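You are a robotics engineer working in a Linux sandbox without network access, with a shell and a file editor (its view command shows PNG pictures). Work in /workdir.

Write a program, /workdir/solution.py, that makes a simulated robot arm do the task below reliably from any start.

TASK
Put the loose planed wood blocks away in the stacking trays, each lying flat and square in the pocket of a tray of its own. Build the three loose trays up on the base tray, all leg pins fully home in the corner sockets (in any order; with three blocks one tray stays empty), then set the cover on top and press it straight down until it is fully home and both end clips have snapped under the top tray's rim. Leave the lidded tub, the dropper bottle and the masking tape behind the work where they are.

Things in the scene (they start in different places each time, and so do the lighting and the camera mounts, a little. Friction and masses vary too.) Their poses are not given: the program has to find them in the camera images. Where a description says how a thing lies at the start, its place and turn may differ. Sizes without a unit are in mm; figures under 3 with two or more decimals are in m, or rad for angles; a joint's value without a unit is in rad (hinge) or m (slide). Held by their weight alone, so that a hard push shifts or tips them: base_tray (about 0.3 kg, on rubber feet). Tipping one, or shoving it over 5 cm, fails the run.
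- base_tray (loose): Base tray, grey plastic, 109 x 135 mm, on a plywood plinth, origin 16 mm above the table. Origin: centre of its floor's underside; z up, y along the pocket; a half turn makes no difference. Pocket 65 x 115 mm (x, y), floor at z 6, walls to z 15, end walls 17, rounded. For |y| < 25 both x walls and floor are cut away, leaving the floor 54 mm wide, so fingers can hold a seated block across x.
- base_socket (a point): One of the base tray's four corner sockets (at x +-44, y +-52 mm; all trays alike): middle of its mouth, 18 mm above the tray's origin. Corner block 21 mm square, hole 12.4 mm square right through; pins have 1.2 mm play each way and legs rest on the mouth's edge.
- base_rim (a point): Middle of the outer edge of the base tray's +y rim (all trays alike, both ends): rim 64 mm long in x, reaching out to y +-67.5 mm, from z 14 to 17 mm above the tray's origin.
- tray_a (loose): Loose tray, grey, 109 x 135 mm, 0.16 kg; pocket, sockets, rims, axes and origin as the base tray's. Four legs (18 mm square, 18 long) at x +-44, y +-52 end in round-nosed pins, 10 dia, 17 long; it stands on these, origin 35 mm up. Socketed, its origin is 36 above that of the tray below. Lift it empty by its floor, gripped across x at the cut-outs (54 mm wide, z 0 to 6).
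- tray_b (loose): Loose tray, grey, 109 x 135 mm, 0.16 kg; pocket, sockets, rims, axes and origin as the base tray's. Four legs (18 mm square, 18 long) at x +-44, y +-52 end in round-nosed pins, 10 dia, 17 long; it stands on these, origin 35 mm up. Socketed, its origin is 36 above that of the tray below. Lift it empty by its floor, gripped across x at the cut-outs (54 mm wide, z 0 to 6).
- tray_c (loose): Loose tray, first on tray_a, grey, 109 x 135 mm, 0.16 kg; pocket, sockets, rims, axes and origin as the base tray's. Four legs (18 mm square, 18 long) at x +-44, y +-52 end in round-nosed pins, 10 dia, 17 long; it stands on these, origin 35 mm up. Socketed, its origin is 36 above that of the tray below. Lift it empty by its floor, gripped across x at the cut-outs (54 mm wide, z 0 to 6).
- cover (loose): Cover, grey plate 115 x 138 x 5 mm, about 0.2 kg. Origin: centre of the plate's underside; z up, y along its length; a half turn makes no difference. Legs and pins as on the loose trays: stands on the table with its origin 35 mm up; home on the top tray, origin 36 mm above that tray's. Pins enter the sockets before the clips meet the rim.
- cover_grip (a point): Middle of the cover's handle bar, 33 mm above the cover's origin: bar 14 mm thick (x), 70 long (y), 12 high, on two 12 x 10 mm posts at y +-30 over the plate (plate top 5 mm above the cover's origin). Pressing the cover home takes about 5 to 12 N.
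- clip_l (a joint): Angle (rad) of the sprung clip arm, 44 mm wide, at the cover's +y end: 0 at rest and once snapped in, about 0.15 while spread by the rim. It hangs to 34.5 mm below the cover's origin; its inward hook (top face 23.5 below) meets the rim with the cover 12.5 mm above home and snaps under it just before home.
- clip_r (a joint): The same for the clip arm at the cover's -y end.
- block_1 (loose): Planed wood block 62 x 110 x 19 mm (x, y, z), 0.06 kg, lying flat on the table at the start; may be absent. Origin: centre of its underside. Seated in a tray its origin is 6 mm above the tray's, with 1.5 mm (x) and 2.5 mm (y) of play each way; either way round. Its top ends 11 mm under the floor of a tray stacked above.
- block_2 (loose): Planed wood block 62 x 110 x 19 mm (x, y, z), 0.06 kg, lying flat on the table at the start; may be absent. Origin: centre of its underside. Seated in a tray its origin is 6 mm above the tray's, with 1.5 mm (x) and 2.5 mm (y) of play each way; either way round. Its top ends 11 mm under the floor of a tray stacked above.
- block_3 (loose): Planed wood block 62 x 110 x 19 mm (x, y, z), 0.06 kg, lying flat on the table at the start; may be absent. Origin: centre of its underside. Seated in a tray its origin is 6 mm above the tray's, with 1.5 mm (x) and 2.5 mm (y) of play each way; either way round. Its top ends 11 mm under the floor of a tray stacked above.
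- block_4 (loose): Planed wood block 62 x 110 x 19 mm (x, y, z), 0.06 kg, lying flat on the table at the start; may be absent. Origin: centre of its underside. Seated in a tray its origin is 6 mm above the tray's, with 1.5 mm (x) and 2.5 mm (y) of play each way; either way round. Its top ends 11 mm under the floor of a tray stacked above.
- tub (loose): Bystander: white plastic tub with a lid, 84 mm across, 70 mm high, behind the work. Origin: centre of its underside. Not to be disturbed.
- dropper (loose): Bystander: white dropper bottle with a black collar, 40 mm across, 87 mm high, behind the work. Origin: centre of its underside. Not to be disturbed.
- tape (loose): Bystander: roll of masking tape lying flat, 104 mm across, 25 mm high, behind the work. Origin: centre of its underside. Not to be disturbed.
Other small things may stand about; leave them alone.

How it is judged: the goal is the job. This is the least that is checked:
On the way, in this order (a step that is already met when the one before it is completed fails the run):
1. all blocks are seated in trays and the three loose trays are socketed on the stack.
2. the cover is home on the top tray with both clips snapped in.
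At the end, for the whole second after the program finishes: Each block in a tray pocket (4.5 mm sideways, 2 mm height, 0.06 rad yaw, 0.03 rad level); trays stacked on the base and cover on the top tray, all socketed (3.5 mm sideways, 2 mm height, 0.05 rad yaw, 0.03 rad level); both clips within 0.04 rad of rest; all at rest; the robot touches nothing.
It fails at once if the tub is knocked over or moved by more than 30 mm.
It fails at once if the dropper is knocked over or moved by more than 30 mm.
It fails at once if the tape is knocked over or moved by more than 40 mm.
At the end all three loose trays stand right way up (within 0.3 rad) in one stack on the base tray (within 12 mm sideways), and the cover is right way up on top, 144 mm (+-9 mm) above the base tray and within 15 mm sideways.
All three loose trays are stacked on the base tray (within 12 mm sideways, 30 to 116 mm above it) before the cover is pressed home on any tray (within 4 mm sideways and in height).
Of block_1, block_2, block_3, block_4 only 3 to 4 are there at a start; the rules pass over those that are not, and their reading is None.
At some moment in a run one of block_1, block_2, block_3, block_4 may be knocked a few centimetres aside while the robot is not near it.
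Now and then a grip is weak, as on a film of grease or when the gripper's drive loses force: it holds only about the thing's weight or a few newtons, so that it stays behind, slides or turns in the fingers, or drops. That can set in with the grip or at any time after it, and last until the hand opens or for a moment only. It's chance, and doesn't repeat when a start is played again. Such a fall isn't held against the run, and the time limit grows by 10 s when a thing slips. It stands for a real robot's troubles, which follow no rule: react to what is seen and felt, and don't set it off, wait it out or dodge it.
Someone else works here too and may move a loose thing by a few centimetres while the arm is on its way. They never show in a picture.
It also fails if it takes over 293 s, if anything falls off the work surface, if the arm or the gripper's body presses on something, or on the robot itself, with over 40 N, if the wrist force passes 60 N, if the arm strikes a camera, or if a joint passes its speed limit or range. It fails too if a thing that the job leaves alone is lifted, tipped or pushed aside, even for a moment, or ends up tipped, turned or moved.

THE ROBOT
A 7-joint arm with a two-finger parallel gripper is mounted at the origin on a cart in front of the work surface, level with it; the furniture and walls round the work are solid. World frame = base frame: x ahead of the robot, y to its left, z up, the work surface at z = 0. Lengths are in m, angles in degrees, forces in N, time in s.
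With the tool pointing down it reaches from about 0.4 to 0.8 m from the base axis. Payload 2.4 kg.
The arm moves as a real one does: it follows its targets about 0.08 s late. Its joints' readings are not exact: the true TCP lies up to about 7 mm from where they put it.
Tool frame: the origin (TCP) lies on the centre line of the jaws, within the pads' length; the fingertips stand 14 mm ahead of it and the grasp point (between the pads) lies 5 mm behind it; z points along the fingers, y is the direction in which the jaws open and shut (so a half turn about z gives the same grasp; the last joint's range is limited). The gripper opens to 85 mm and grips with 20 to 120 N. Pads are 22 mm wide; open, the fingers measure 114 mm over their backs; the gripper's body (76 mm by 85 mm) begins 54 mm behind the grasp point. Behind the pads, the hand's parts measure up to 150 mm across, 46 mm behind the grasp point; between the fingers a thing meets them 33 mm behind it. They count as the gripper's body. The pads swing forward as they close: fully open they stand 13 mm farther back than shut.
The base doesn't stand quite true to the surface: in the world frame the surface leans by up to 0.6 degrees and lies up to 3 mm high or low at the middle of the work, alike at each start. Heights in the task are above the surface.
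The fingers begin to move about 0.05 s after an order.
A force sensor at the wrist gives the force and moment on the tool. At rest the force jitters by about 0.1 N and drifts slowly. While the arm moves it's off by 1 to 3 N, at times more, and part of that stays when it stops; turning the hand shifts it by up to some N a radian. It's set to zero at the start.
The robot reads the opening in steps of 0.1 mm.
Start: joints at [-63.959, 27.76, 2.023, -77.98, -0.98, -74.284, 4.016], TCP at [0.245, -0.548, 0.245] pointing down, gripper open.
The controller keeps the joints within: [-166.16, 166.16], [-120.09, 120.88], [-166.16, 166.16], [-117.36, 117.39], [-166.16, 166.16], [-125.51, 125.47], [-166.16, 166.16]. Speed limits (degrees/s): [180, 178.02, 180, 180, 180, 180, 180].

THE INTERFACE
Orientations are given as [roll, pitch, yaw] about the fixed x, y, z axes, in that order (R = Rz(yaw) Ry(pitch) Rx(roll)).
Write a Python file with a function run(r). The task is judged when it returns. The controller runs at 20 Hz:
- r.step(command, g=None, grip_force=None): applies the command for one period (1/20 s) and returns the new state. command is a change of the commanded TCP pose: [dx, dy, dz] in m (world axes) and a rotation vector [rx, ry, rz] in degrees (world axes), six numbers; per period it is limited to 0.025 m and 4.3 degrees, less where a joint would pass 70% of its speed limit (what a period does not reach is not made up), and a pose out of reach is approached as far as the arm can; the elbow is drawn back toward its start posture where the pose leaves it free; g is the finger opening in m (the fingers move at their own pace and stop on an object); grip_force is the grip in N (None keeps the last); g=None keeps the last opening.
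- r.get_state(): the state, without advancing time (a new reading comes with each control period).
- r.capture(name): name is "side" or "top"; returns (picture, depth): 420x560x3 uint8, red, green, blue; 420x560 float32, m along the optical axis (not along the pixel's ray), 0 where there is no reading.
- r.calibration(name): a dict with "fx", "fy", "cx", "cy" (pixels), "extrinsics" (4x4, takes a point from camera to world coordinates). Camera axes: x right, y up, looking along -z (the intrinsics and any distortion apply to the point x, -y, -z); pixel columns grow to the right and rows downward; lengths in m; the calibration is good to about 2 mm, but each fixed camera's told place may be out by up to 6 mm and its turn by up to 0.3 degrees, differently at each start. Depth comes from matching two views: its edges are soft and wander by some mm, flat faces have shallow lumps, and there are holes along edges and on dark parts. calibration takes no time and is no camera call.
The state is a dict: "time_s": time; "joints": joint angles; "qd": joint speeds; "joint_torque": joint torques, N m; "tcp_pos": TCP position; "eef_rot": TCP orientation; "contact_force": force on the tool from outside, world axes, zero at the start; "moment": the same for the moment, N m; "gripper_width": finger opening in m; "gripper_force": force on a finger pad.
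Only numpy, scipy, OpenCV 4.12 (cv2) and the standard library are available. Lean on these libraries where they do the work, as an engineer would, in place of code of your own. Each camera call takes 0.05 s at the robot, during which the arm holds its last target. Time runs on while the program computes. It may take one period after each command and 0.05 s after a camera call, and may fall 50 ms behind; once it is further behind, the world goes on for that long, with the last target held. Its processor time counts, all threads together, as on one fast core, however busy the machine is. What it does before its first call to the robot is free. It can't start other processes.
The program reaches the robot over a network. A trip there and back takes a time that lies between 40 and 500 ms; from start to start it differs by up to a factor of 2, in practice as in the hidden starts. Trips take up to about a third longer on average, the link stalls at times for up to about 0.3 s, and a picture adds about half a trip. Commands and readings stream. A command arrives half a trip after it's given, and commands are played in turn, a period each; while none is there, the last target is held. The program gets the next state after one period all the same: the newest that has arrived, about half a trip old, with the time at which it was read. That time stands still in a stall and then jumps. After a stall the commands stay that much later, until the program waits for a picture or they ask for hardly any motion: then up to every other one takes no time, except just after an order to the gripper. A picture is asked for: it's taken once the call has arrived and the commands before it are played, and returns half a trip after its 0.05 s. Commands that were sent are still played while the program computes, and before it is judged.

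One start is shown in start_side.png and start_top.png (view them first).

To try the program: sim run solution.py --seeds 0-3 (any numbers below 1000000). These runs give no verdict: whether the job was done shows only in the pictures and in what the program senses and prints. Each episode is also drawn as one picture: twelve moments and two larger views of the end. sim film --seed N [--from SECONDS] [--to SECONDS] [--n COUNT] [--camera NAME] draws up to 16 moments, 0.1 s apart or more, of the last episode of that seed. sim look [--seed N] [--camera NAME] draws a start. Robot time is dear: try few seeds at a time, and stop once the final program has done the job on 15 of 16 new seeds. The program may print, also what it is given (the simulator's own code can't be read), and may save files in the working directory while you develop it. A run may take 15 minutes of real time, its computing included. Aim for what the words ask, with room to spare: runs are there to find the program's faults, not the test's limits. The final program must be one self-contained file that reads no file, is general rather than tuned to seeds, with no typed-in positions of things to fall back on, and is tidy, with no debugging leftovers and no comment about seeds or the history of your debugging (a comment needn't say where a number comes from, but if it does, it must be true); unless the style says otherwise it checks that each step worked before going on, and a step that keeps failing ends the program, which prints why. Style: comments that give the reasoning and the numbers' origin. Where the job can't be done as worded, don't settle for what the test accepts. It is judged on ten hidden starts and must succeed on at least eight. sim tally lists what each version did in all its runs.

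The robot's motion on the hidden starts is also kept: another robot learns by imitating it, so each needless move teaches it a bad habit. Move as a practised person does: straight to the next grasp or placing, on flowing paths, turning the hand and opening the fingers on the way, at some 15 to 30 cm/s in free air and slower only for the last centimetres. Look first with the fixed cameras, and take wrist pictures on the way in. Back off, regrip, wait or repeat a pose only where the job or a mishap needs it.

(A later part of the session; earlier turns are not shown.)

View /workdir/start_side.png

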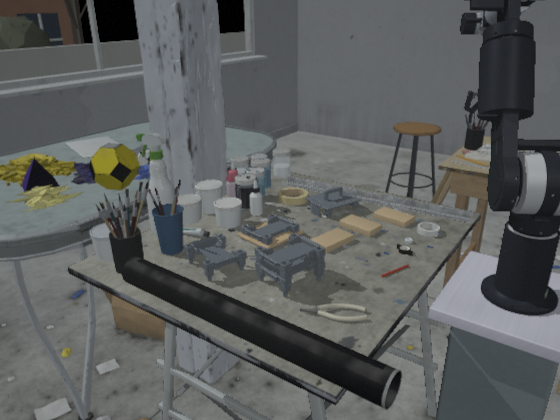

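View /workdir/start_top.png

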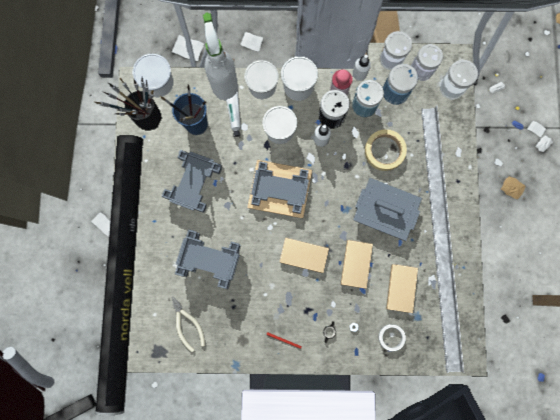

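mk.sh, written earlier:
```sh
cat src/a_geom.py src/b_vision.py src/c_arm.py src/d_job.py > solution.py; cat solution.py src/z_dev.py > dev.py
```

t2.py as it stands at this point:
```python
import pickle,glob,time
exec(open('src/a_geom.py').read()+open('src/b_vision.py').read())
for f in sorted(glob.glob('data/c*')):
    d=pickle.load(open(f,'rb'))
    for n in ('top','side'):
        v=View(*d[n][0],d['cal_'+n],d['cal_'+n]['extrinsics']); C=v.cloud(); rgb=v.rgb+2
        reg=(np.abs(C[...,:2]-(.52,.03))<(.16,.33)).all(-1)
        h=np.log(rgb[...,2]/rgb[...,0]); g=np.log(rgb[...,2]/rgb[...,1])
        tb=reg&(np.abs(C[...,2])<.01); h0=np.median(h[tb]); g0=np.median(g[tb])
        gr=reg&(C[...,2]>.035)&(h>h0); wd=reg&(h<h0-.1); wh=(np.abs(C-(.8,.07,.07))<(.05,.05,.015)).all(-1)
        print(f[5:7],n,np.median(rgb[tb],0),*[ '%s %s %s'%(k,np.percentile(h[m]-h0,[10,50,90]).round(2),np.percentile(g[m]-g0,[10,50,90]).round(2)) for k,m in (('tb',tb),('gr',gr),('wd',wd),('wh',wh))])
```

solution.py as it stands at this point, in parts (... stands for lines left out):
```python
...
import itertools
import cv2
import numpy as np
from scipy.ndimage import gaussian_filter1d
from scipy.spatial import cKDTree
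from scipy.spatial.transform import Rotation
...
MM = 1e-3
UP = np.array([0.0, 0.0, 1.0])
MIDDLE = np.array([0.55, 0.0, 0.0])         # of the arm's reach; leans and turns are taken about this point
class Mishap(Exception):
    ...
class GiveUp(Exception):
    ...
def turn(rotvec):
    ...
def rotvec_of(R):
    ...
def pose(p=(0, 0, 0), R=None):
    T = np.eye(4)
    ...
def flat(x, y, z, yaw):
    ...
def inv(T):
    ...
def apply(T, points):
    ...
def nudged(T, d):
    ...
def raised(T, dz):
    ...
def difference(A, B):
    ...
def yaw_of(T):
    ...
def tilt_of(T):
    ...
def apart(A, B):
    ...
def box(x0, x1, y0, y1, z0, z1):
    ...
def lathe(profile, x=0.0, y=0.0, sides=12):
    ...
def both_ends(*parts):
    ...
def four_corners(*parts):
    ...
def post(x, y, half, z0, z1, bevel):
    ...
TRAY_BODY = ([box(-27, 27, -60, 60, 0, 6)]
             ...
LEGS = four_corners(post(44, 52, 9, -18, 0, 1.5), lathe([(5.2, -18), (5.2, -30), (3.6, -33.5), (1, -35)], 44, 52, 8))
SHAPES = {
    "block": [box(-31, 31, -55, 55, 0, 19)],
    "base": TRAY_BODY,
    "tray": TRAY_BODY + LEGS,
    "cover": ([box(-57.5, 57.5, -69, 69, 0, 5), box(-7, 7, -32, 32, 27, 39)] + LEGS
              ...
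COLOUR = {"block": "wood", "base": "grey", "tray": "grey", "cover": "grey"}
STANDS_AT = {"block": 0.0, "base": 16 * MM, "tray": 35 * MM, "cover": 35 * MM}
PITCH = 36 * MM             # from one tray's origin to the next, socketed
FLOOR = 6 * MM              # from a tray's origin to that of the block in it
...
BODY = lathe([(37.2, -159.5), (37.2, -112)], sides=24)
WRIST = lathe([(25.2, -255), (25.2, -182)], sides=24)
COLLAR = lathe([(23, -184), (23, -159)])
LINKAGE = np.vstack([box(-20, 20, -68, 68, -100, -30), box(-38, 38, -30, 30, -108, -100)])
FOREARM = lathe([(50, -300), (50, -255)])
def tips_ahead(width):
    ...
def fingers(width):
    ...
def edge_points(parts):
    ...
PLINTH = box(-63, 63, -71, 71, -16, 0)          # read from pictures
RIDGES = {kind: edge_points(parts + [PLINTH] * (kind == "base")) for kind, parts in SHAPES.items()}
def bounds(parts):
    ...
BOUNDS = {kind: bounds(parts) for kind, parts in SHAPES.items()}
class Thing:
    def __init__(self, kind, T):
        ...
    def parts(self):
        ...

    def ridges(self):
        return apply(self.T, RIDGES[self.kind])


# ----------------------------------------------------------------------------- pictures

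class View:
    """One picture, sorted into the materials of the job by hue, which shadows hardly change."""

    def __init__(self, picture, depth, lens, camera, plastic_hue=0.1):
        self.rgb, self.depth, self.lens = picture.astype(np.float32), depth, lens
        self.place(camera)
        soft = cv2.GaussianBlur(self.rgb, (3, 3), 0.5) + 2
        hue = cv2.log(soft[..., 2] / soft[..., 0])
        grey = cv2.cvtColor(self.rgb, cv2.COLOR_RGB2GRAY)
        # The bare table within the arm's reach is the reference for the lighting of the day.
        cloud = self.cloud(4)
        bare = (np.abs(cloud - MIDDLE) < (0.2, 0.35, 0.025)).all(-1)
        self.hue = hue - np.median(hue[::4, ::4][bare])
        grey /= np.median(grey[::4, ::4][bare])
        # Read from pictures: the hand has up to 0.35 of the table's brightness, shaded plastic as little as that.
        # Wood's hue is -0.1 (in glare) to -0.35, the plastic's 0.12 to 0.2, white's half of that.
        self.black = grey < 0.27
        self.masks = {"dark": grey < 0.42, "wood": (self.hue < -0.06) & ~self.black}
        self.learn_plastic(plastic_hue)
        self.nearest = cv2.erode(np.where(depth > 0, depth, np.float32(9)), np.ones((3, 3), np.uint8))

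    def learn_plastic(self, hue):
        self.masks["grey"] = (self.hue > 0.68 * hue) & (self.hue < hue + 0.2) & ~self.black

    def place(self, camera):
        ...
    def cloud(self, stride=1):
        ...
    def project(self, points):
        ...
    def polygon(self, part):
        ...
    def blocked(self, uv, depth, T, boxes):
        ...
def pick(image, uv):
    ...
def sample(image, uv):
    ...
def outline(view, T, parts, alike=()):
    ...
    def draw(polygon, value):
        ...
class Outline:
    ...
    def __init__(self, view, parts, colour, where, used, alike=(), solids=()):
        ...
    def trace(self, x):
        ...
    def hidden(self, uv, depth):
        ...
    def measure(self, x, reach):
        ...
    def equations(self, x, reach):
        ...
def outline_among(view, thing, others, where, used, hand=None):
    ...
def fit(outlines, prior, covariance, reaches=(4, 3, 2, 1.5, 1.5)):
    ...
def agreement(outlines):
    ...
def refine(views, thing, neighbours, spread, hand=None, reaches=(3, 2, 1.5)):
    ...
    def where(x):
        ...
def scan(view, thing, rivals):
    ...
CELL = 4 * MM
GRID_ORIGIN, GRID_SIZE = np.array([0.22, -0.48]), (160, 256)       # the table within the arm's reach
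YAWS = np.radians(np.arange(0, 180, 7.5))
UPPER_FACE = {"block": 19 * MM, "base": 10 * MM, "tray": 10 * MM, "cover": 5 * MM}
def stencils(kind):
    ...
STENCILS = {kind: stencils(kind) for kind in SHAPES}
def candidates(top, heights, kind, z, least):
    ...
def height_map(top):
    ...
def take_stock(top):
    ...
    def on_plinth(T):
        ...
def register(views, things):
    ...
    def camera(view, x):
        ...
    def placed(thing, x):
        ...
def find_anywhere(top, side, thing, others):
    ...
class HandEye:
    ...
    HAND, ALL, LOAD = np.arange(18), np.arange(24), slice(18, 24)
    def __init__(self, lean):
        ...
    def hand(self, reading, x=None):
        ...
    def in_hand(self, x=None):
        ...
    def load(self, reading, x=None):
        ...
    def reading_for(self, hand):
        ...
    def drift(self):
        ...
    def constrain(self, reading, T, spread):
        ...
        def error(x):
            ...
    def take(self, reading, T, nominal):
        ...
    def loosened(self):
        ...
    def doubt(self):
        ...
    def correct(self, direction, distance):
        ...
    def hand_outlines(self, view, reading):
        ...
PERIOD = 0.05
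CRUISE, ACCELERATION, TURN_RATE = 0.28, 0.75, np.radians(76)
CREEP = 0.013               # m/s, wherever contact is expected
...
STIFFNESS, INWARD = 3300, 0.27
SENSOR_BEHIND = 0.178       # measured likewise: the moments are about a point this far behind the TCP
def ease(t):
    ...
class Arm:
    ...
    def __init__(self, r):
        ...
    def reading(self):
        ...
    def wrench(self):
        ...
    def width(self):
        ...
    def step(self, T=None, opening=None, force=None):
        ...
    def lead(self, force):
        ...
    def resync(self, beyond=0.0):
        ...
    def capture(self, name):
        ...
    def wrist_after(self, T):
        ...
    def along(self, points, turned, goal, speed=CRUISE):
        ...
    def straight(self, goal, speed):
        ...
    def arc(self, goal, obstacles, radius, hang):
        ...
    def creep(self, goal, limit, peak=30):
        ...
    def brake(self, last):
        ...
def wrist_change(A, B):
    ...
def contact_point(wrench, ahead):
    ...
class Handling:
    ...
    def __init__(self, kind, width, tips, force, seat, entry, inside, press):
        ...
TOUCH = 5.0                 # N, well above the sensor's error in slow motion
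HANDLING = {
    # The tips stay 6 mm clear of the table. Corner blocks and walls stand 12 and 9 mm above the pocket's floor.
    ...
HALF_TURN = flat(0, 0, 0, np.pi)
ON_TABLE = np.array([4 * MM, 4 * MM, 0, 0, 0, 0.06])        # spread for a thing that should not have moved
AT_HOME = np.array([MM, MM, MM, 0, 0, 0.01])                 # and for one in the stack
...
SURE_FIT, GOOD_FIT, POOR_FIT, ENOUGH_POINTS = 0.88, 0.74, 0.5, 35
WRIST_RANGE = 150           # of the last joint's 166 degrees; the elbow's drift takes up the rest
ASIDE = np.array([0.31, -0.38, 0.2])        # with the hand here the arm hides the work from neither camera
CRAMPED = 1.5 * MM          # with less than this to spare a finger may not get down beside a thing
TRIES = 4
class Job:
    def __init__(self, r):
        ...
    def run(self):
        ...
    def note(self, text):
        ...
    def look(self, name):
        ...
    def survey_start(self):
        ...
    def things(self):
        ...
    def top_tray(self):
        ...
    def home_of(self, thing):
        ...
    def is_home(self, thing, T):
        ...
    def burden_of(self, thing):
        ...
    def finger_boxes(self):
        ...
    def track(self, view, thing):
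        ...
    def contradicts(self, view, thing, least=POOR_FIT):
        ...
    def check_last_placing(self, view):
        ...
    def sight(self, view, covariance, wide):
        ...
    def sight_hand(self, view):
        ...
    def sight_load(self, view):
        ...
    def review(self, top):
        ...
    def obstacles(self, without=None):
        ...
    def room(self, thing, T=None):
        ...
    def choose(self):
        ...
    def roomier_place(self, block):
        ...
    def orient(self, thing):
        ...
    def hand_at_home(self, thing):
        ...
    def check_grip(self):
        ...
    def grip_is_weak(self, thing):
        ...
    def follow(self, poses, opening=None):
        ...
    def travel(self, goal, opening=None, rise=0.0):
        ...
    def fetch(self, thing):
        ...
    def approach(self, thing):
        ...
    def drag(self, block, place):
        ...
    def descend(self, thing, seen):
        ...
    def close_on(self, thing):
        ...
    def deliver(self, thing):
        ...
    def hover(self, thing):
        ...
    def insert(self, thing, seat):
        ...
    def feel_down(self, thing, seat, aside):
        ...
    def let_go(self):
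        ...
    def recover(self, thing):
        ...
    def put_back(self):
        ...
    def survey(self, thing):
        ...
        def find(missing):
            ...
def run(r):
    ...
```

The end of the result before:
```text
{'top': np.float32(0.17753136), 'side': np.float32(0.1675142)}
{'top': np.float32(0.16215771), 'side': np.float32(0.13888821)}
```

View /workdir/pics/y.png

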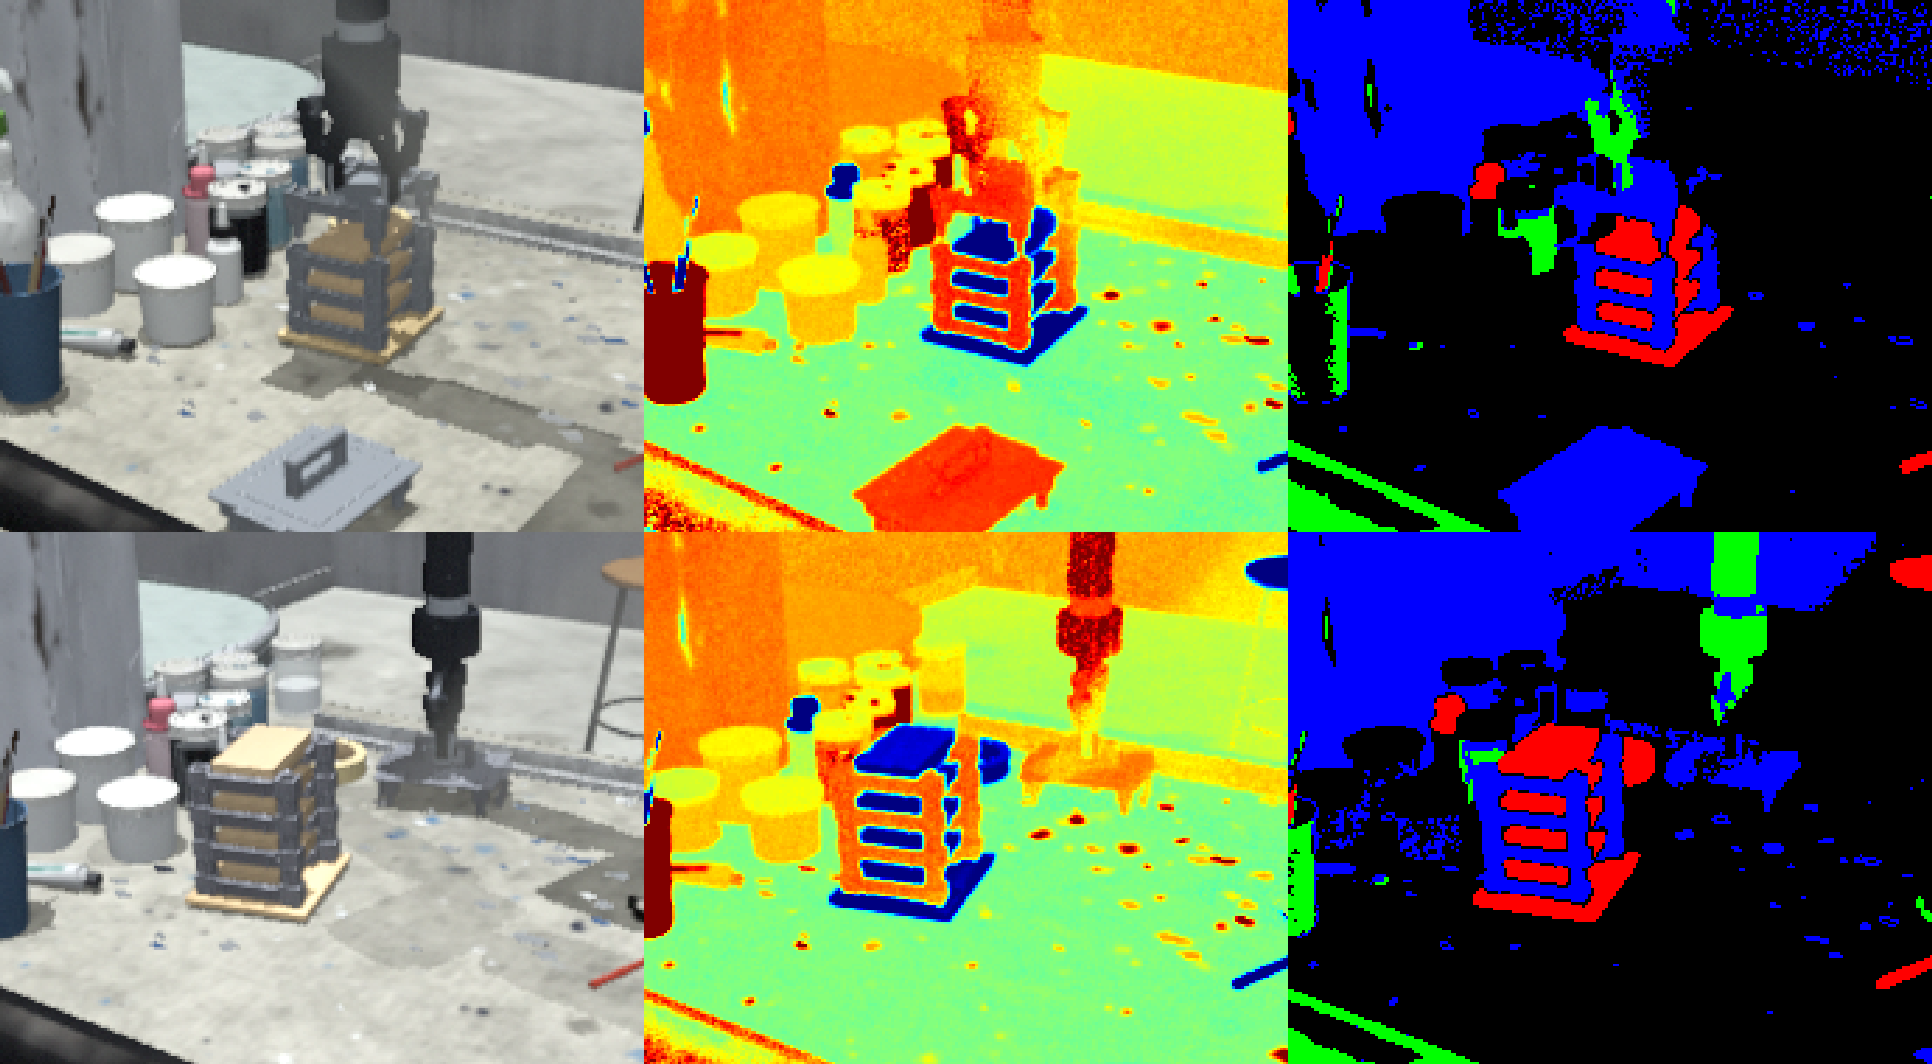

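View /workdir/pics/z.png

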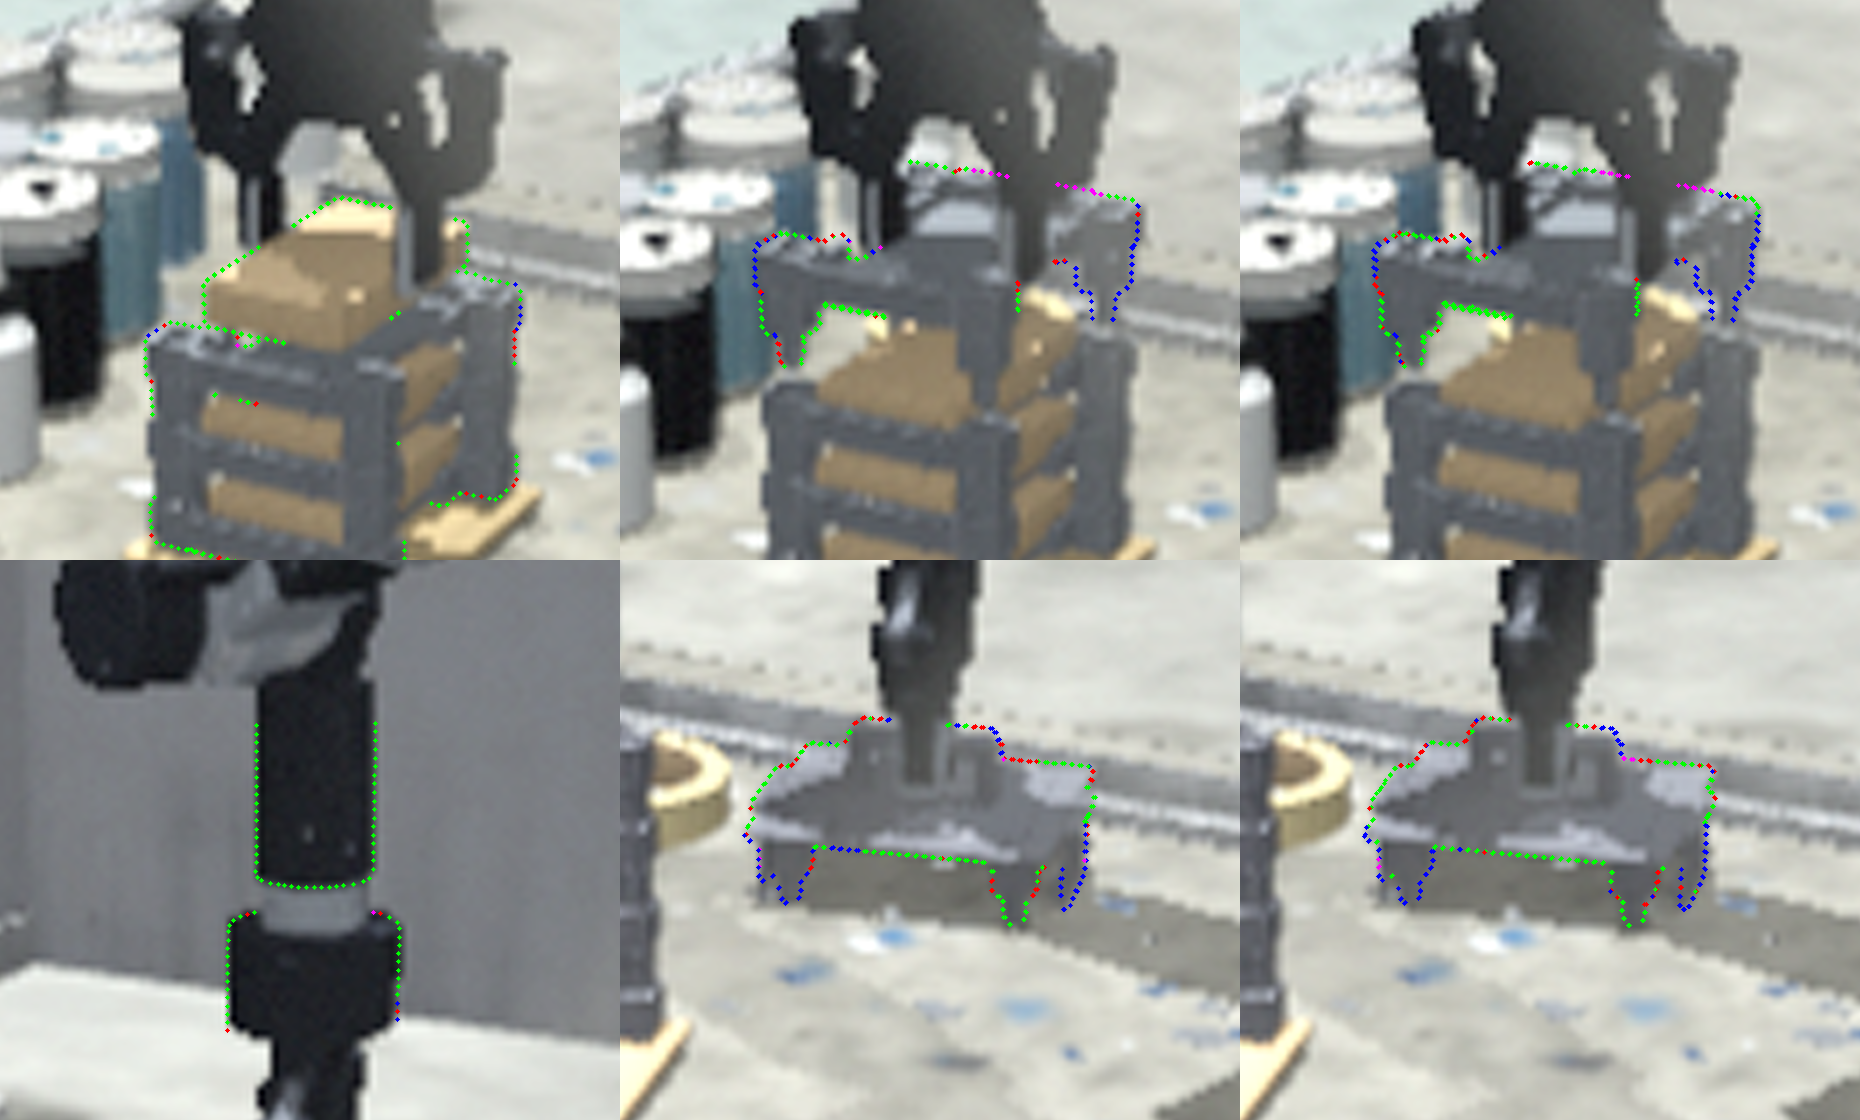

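```bash
cd /workdir && cat > t21.py <<'E'
import pickle,glob,cv2,numpy as np
fs=sorted(glob.glob('data/p*.pkl'))+sorted(glob.glob('data/c*.pkl'))
for cam in ('side','top'):
    ims=[pickle.load(open(f,'rb'))[cam][0][0].astype(np.float32) for f in fs]
    g=[cv2.cvtColor(i,cv2.COLOR_RGB2GRAY) for i in ims]
    ref=g[0]; al=[];Hs=[]
    for i in g:
        H=np.eye(3,dtype=np.float32)
        try:
            for s in (21,7): H=cv2.findTransformECC(cv2.GaussianBlur(ref,(0,0),s/3),cv2.GaussianBlur(i,(0,0),s/3),H,cv2.MOTION_HOMOGRAPHY,(3,60,1e-5),None,1)[1]
        except Exception as e: pass
        a=cv2.warpPerspective(i,H,(560,420),flags=cv2.INTER_LINEAR|cv2.WARP_INVERSE_MAP,borderMode=cv2.BORDER_REPLICATE); al.append(a/np.median(a))
    m=np.median(al,0)
    t=[cv2.resize(np.clip(128+350*cv2.medianBlur((a-m).astype(np.float32),5),0,255).astype(np.uint8),(336,252)) for a in al]
    cv2.imwrite('pics/v_%s.png'%cam,np.vstack([np.hstack(t[i:i+6]) for i in range(0,30,6)]))
print(list(enumerate(fs)))
E
python3 t21.py
```

View /workdir/pics/v_side.png

```text
[(0, 'data/p358299.pkl'), (1, 'data/p359449.pkl'), (2, 'data/p361799.pkl'), (3, 'data/p368447.pkl'), (4, 'data/p368796.pkl'), (5, 'data/p369596.pkl'), (6, 'data/p369603.pkl'), (7, 'data/p371754.pkl'), (8, 'data/p372348.pkl'), (9, 'data/p372366.pkl'), (10, 'data/p372654.pkl'), (11, 'data/p373280.pkl'), (12, 'data/p374348.pkl'), (13, 'data/p376528.pkl'), (14, 'data/p378966.pkl'), (15, 'data/p379034.pkl'), (16, 'data/p379805.pkl'), (17, 'data/p387834.pkl'), (18, 'data/p390531.pkl'), (19, 'data/p394889.pkl'), (20, 'data/p399186.pkl'), (21, 'data/p399326.pkl'), (22, 'data/p400247.pkl'), (23, 'data/p403260.pkl'), (24, 'data/c0_888.pkl'), (25, 'data/c1_889.pkl'), (26, 'data/c2_890.pkl'), (27, 'data/c3_892.pkl'), (28, 'data/c4_922.pkl'), (29, 'data/c5_923.pkl')]
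```

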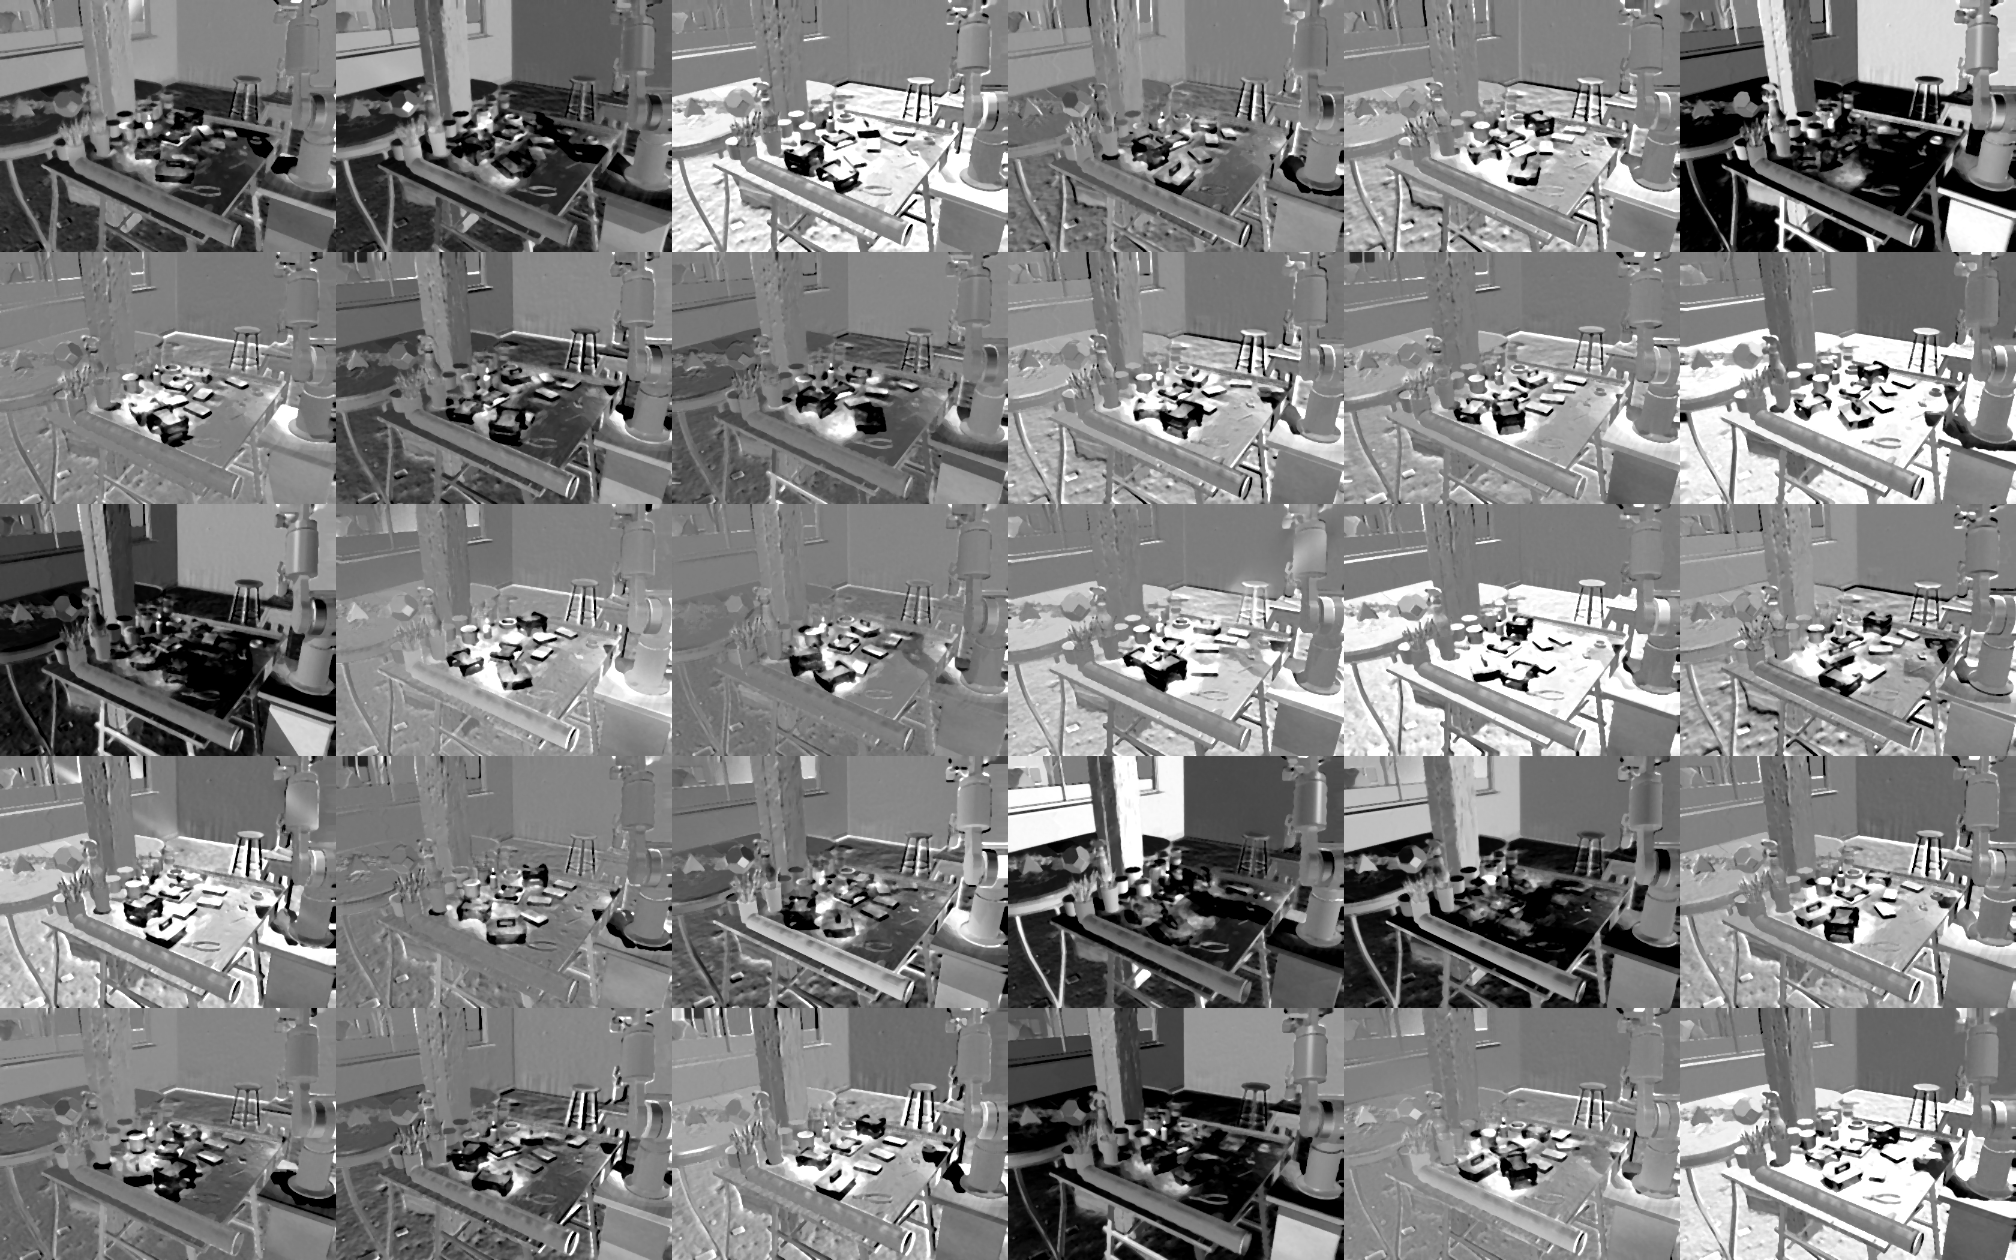

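```bash
cd /workdir && cat > t22.py <<'E'
import pickle,glob,cv2,numpy as np
def load(tag):
    D=pickle.load(open('logs/%s.pkl'%tag,'rb')); D['caps']=sum([pickle.load(open(f,'rb')) for f in sorted(glob.glob('logs/%s.c*'%tag))],[]); return D
for tag in ('39053_5984','37903_4678'):
    D=load(tag); ims=np.array([c[1][0] for c in D['caps'] if c[0]=='side']).astype(np.float32)
    ims=np.array([cv2.blur(i,(3,3)) for i in ims]); k=ims.sum(-1).argmin(0); mn=np.take_along_axis(ims,k[None,...,None],0)[0]
    cv2.imwrite('pics/m_%s.png'%tag,cv2.resize(cv2.convertScaleAbs(mn[...,::-1],alpha=2.2),None,fx=1.7,fy=1.7))
    print(tag, ims[0][225:235,370:390].mean((0,1)))
    for y in range(110,210,12): print(y,[tuple(mn[y,x].astype(int).tolist()) for x in range(290,345,9)])
cv2.imwrite('pics/y.png',np.hstack([cv2.imread(f) for f in sorted(glob.glob('pics/m_*'))]))
E
python3 t22.py
```

View /workdir/pics/y.png

```text
39053_5984 [117.35951  114.28054  104.620544]
110 [(47, 49, 49), (42, 44, 46), (48, 50, 51), (71, 73, 74), (21, 22, 25), (17, 18, 21), (19, 21, 24)]
122 [(54, 56, 56), (52, 55, 55), (52, 54, 54), (70, 71, 72), (24, 26, 27), (21, 22, 25), (17, 19, 21)]
134 [(51, 54, 54), (55, 57, 57), (55, 57, 56), (56, 58, 57), (75, 78, 80), (23, 25, 27), (19, 21, 24)]
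146 [(36, 38, 39), (51, 52, 52), (59, 61, 60), (59, 61, 60), (62, 63, 61), (53, 54, 53), (32, 34, 34)]
158 [(26, 29, 30), (42, 43, 43), (55, 57, 56), (61, 63, 61), (59, 60, 59), (60, 61, 59), (103, 105, 103)]
170 [(19, 19, 20), (32, 33, 35), (47, 48, 47), (60, 62, 59), (63, 64, 61), (56, 57, 55), (44, 44, 43)]
182 [(18, 19, 20), (25, 27, 29), (36, 37, 38), (53, 54, 53), (65, 65, 62), (107, 107, 104), (129, 129, 122)]
194 [(21, 22, 24), (60, 64, 67), (26, 27, 28), (42, 41, 41), (58, 57, 54), (106, 109, 110), (89, 91, 92)]
206 [(58, 60, 62), (45, 48, 51), (22, 23, 25), (30, 31, 31), (46, 46, 44), (84, 82, 75), (85, 85, 79)]
37903_4678 [130.99333 130.87447 124.53219]
110 [(25, 27, 31), (28, 29, 32), (18, 20, 23), (20, 21, 24), (18, 19, 23), (20, 22, 24), (20, 21, 24)]
122 [(72, 74, 77), (74, 76, 80), (23, 25, 28), (23, 25, 29), (19, 20, 23), (20, 22, 25), (24, 26, 30)]
134 [(145, 147, 144), (146, 149, 145), (23, 27, 29), (19, 21, 24), (19, 21, 24), (19, 22, 24), (71, 73, 76)]
146 [(148, 150, 146), (63, 66, 67), (25, 27, 31), (25, 27, 30), (20, 22, 25), (21, 22, 25), (145, 147, 143)]
158 [(142, 143, 139), (147, 148, 144), (24, 27, 30), (25, 28, 31), (21, 23, 25), (31, 33, 34), (136, 138, 133)]
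170 [(130, 132, 127), (150, 151, 146), (145, 146, 141), (19, 20, 23), (33, 34, 36), (53, 53, 53), (100, 101, 97)]
182 [(129, 130, 128), (105, 107, 110), (93, 95, 98), (34, 35, 35), (50, 50, 49), (57, 58, 56), (116, 116, 112)]
194 [(108, 103, 84), (92, 87, 71), (62, 63, 66), (68, 69, 71), (55, 54, 53), (47, 47, 47), (77, 79, 83)]
206 [(105, 105, 101), (125, 125, 119), (64, 65, 64), (49, 49, 47), (39, 40, 40), (35, 36, 37), (68, 68, 67)]
```

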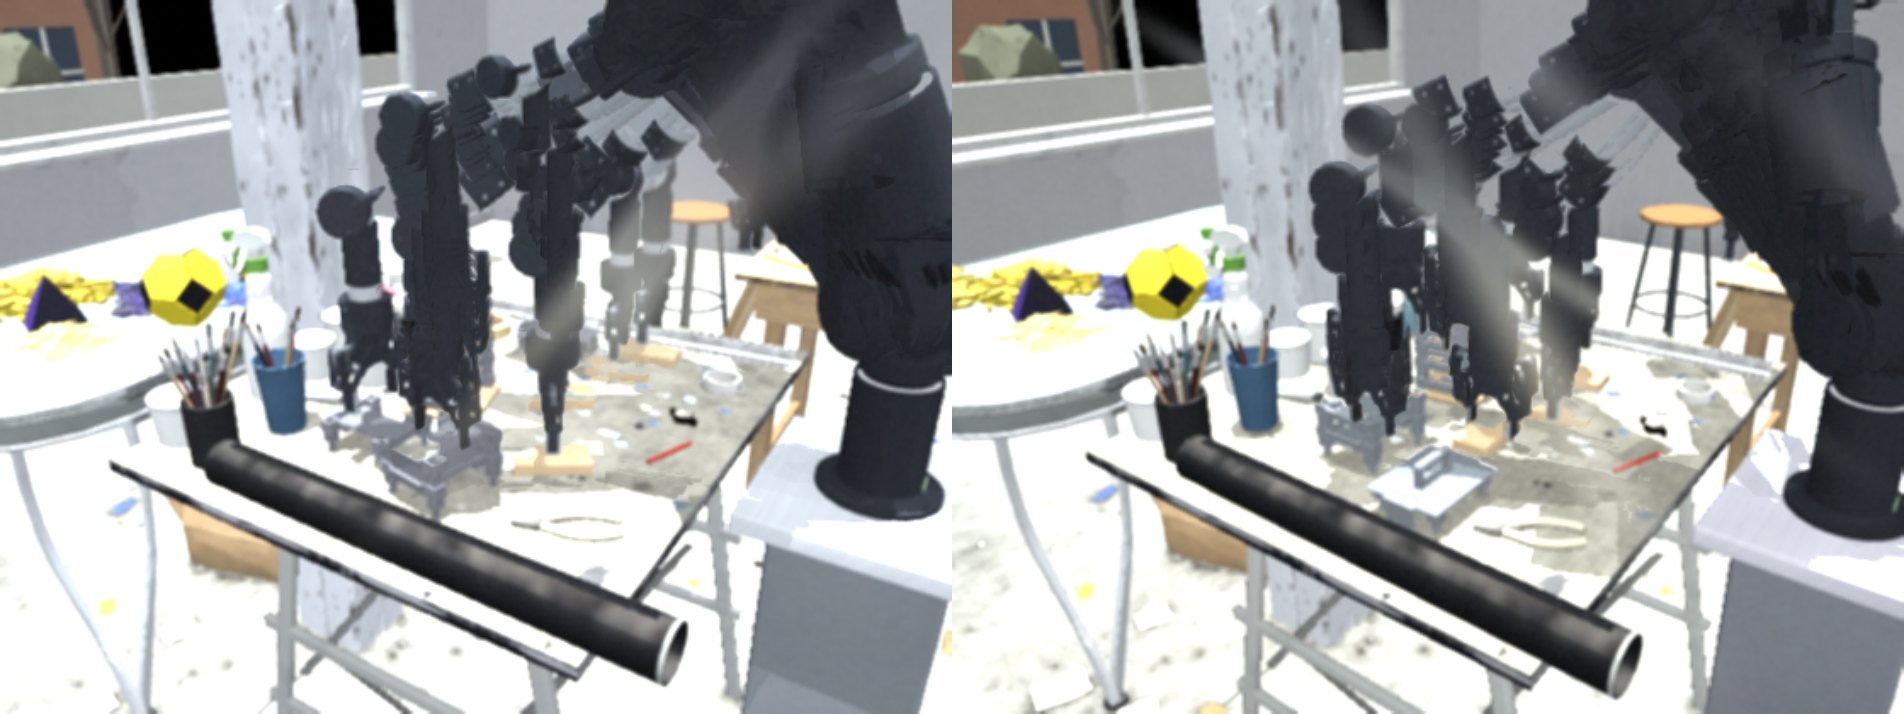

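```bash
cd /workdir && cat > rec.py <<'E'
# replay logs with the version that made them, and keep every refine/sight call's arguments
import sys,pickle,glob,copy
exec(open('dev_v4.py').read())
OUT=[]
class Replay:
    def __init__(s): s.i=s.c=0; s.s=D.get('s0')
    def get_state(s): return s.s
    def calibration(s,n): return D[n]
    def step(s,*a):
        if s.c>=len(D['caps']) or s.i<D['caps'][s.c][3] : s.s=D['steps'][s.i][2]; s.i+=1
        return s.s
    def capture(s,n):
        c=D['caps'][s.c]; s.c+=1; assert c[0]==n; s.s=c[2]; s.i=c[3]; return c[1]
def th(t): return (t.kind,t.T.copy())
def vw(v): n=REC['caps'][-1][0]; return dict(tag=tag,c=len(REC['caps'])-1,name=n,pic=REC['caps'][-1][1],lens=v.lens,cam=v.camera,pl=JOB[0].plastic[n])
_r=refine
def refine(views,thing,nb,spread,hand=None,reaches=(3,2,1.5)):
    o=_r(views,thing,nb,spread,hand,reaches)
    if len(views)==1 and o[1]>0.6 and o[2]>15 and apart(o[0],thing.T)<0.003: OUT.append(dict(k='refine',v=vw(views[0]),thing=th(thing),nb=[th(t) for t in nb if t is not thing],spread=spread,hand=hand,reaches=reaches))
    return o
_s=Job.sight
def sight(j,view,cov,wide):
    o=_s(j,view,cov,wide)
    if cov is j.eye.P and o[2]>0.55: OUT.append(dict(k='sight',v=vw(view),eye=copy.deepcopy(j.eye.__dict__),rd=j.arm.reading(),w=j.arm.width,held=j.held and th(j.held),nb=[th(t) for t in j.things() if t is not j.held],wide=wide))
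    return o
Job.sight=sight
for tag in ['39053_5984','37903_4678','35830_7238','39489_4943','39422_5343','39500_5983','36929_5975','37707_4102']:
    D=pickle.load(open('logs/%s.pkl'%tag,'rb')); D['caps']=sum([pickle.load(open(f,'rb')) for f in sorted(glob.glob('logs/%s.c*'%tag))],[])
    for k in ('steps','caps','ev'): REC[k]=[]
    n=len(OUT)
    try: _run(Rec(Replay()))
    except Exception as e: print(repr(e))
    print(tag,len(OUT)-n,len(REC['caps']),len(D['caps']))
pickle.dump(OUT,open('/tmp/calls.pkl','wb'))
E
python3 rec.py | grep -v " s: "
cat > evl.py <<'E'
import sys,pickle
exec(open(sys.argv[1]).read())
np.set_printoptions(precision=2,suppress=True,linewidth=200)
C=pickle.load(open('/tmp/calls.pkl','rb')); rng=np.random.default_rng(0)
yy,xx=np.mgrid[:420,:560]
def view(v,at=None,a=0):
    pic=v['pic'][0]
    if a:
        w=View(*v['pic'],v['lens'],v['cam'],v['pl']); u=w.project(at)[0]+rng.normal(0,8,2); t=rng.uniform(0,3.14)
        p=(xx-u[0])*np.cos(t)+(yy-u[1])*np.sin(t); q=-(xx-u[0])*np.sin(t)+(yy-u[1])*np.cos(t)
        al=(a*np.exp(-((p/70)**2+(q/24)**2)**1.5))[...,None]
        V=np.median(pic[(abs(w.cloud()-MIDDLE)<(0.2,0.35,0.025)).all(-1)],0)*np.array([1.0,1.0,1.025])
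        if v['tag'] not in ('39053_5984','37903_4678') or v['name']=='top':
            pic=(pic*(1-al)+al*V+al*rng.normal(0,1.5,pic.shape)).clip(0,255).round().astype(np.uint8)
    return View(pic,v['pic'][1],v['lens'],v['cam'],v['pl'])
class A: pass
def do(c,a=0,d=None):
    nb=[Thing(*t) for t in c['nb']]
    if c['k']=='refine':
        t=Thing(*c['thing']); v=view(c['v'],t.T[:3,3],a)
        if d is not None: t.T=nudged(t.T,d)
        return refine([v],t,nb,c['spread'],c['hand'],c['reaches'])
    j=Job.__new__(Job); j.eye=HandEye(np.zeros(6)); j.eye.__dict__.update(pickle.loads(pickle.dumps(c['eye']))); j.arm=A(); j.arm.reading=lambda:c['rd']; j.arm.width=c['w']
    j.held=c['held'] and Thing(*c['held']); j.stack=nb; j.loose=[]
    v=view(c['v'],j.eye.load(c['rd'])[:3,3] if j.held else j.eye.hand(c['rd'])[:3,3]+0.16*UP,a)
    if d is not None: j.eye.x[18:]+=d
    x,P,s=j.sight(v,j.eye.P,c['wide'])[:3]
    return (j.eye.load(c['rd'],x) if j.held else j.eye.hand(c['rd'],x)),s,99
R={}
for c in C:
    key=(c['k'],c['v']['name'],'hand' if c['k']=='sight' and not c['held'] else COLOUR[(c.get('thing') or c['held'])[0]],'home' if c['k']=='refine' and c['spread'][2]>0 else '')
    T0,s0,n0=do(c); T1,s1,n1=do(c,0.4); an=rng.uniform(0,6.28)
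    if key[2]=='hand': f=(0,0,0)
    elif c['k']=='sight': f=do(c,0,np.array([0,0,0,0,rng.choice([-.25,.25]),0]))
    elif key[3]: f=do(c,0,np.array([.005*np.cos(an),.005*np.sin(an),-0.012,0,0,0]))
    else: f=do(c,0,np.array([.025*np.cos(an),.025*np.sin(an),0,0,0,0]))
    R.setdefault(key,[]).append((s0,s1 if n1>17 else np.nan,np.linalg.norm(T1[:3,3]-T0[:3,3])*1e3,f[1] if f[2]>17 else np.nan,n1/max(n0,1)))
for k,v in sorted(R.items()):
    v=np.array(v); print('%-34s'%' '.join(k),len(v),'clean',np.nanpercentile(v[:,0],[0,5,50]),'veil',np.nanpercentile(v[:,1],[0,5,50]),'err',np.percentile(v[:,2],[50,95,100]),'false',np.nanpercentile(v[:,3],[50,90,100]))
E
python3 evl.py sol_v4.py 2>&1 | grep -v -i warn
```

```text
Stopped: 4 tries with one tray failed; the last time, the tray slipped out of the fingers.
39053_5984 97 39 39
Stopped: 4 tries with one cover failed; the last time, the cover is not in the fingers as it should be.
37903_4678 114 47 47
Done: the blocks are in their trays, the trays stacked and the cover pressed home.
35830_7238 103 35 35
Done: the blocks are in their trays, the trays stacked and the cover pressed home.
39489_4943 86 28 28
IndexError('list index out of range')
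39422_5343 77 30 30
AssertionError()
39500_5983 15 7 34
AssertionError()
36929_5975 42 15 23
Done: the blocks are in their trays, the trays stacked and the cover pressed home.
37707_4102 81 36 36
  return _nanquantile_unchecked(
refine side grey                   59 clean [0.   0.   0.68] veil [0.   0.02 0.3 ] err [0.21 4.82 8.72] false [0.16 0.46 0.97]
refine side grey home              87 clean [0.08 0.87 0.97] veil [0.   0.05 0.39] err [0.36 0.98 1.18] false [0.09 0.58 0.74]
refine side wood                   34 clean [0.   0.   0.99] veil [0.96 0.98 0.99] err [0.14 0.44 0.52] false [0.63 0.99 0.99]
refine side wood home              42 clean [0.   0.1  0.93] veil [0.   0.09 0.91] err [0.08 0.29 0.43] false [0.   0.09 0.15]
refine top grey                    157 clean [0.61 0.8  0.97] veil [0.08 0.34 0.74] err [0.17 0.68 2.81] false [0.13 0.29 0.63]
refine top grey home               15 clean [0.9  0.91 0.95] veil [0.39 0.42 0.68] err [0.32 0.45 0.6 ] false [0.84 0.93 0.94]
refine top wood                    66 clean [0.73 0.8  0.99] veil [0.67 0.79 0.99] err [0.15 0.43 0.61] false [0.35 0.61 0.68]
refine top wood home               32 clean [0.   0.75 0.97] veil [0.8  0.92 0.98] err [0.1  0.34 0.39] false [0.89 0.94 0.97]
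sight side grey                    35 clean [0.57 0.63 0.94] veil [0.06 0.11 0.54] err [0.13 0.68 0.9 ] false [0.32 0.46 0.67]
sight side hand                    57 clean [0.74 0.92 0.98] veil [0.   0.14 0.38] err [0.17 1.38 5.44] false [nan nan nan]
sight side wood                    31 clean [0.94 0.94 0.98] veil [0.9  0.92 0.98] err [0.06 0.25 0.3 ] false [0.41 0.65 0.84]
```

```bash
cd /workdir && python3 - <<'E'
s=open('rec.py').read()
s=s.replace("def vw(v): n=REC['caps'][-1][0]; return dict(tag=tag,c=len(REC['caps'])-1,name=n,pic=REC['caps'][-1][1],","def vw(v): n='top' if v.lens is D['top'] else 'side'; return dict(tag=tag,c=len(REC['caps'])-1,name=n,pic=[c[1] for c in REC['caps'] if c[1][1] is v.depth][0],")
open('rec.py','w').write(s)
s=open('src/b_vision.py').read()
s=s.replace('''        self.masks = {"dark": grey < 0.42, "wood": (self.hue < -0.06) & ~self.black}
''','''        darkest = cv2.erode(cv2.blur(grey, (2, 2)), AROUND)
        self.masks = {"dark": grey < np.clip(darkest + 0.09, 0.42, 0.62), "wood": (self.hue < -0.06) & ~self.black}
''')
s=s.replace('''        self.masks["grey"] = (self.hue > 0.68 * hue) & (self.hue < hue + 0.2) & ~self.black
''','''        possible = (self.hue < hue + 0.2) & ~self.black
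        bluest = cv2.dilate(cv2.blur(self.hue * possible, (3, 3)), AROUND)
        self.masks["grey"] = possible & (self.hue > 0.68 * np.clip(bluest, 0.42 * hue, hue))
''')
s=s.replace('''class View:''','''AROUND = np.ones((7, 7), np.uint8)


class View:''')
open('src/b_vision.py','w').write(s)
E
python3 rec.py >/dev/null; sh mk.sh; python3 evl.py sol_v4.py 2>/dev/null > /tmp/a & python3 evl.py solution.py 2>/dev/null >/tmp/b; wait; cat /tmp/a; echo; cat /tmp/b
```

```text
refine side grey                   36 clean [0.62 0.64 0.96] veil [0.16 0.19 0.6 ] err [0.3  1.55 3.23] false [0.26 0.6  0.97]
refine side grey home              85 clean [0.78 0.87 0.97] veil [0.   0.03 0.38] err [0.42 0.96 1.41] false [0.09 0.6  0.81]
refine side wood                   28 clean [0.97 0.98 0.99] veil [0.97 0.98 0.99] err [0.17 0.54 0.62] false [0.64 0.89 0.99]
refine side wood home              41 clean [0.67 0.74 0.96] veil [0.74 0.74 0.95] err [0.02 0.27 0.34] false [nan nan nan]
refine top grey                    180 clean [0.61 0.81 0.97] veil [0.13 0.38 0.74] err [0.18 0.66 1.63] false [0.13 0.28 0.75]
refine top grey home               17 clean [0.85 0.89 0.95] veil [0.37 0.42 0.71] err [0.31 0.48 0.64] false [0.77 0.95 0.96]
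refine top wood                    72 clean [0.73 0.81 0.99] veil [0.68 0.79 0.99] err [0.12 0.41 0.54] false [0.35 0.62 0.67]
refine top wood home               33 clean [0.88 0.9  0.98] veil [0.79 0.89 0.98] err [0.09 0.32 0.44] false [0.91 0.98 0.98]
sight side grey                    35 clean [0.57 0.63 0.94] veil [0.07 0.21 0.47] err [0.12 0.57 1.01] false [0.34 0.47 0.67]
sight side hand                    57 clean [0.74 0.92 0.98] veil [0.   0.03 0.36] err [0.2  1.76 2.37] false [nan nan nan]
sight side wood                    31 clean [0.94 0.94 0.98] veil [0.89 0.94 0.98] err [0.07 0.23 0.5 ] false [0.4  0.65 0.84]

refine side grey                   36 clean [0.83 0.85 0.96] veil [0.77 0.82 0.95] err [0.03 0.96 2.33] false [0.27 0.74 0.97]
refine side grey home              85 clean [0.82 0.9  0.97] veil [0.78 0.86 0.96] err [0.1  0.45 0.79] false [0.09 0.57 0.81]
refine side wood                   28 clean [0.97 0.98 0.99] veil [0.97 0.98 0.99] err [0.17 0.54 0.62] false [0.64 0.89 0.99]
refine side wood home              41 clean [0.67 0.74 0.96] veil [0.74 0.74 0.95] err [0.02 0.27 0.34] false [nan nan nan]
refine top grey                    180 clean [0.67 0.82 0.97] veil [0.66 0.81 0.96] err [0.07 0.26 0.4 ] false [0.14 0.28 0.75]
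refine top grey home               17 clean [0.86 0.89 0.95] veil [0.86 0.89 0.94] err [0.1  0.18 0.19] false [0.82 0.95 0.96]
refine top wood                    72 clean [0.73 0.81 0.99] veil [0.68 0.79 0.99] err [0.12 0.41 0.54] false [0.35 0.62 0.67]
refine top wood home               33 clean [0.88 0.9  0.98] veil [0.79 0.89 0.98] err [0.09 0.32 0.44] false [0.91 0.98 0.98]
sight side grey                    35 clean [0.8  0.83 0.94] veil [0.78 0.79 0.92] err [0.06 0.34 0.47] false [0.38 0.51 0.67]
sight side hand                    57 clean [0.95 0.96 0.98] veil [0.84 0.92 0.98] err [0.06 0.27 0.45] false [nan nan nan]
sight side wood                    31 clean [0.94 0.94 0.98] veil [0.89 0.94 0.98] err [0.07 0.23 0.5 ] false [0.4  0.62 0.84]
```

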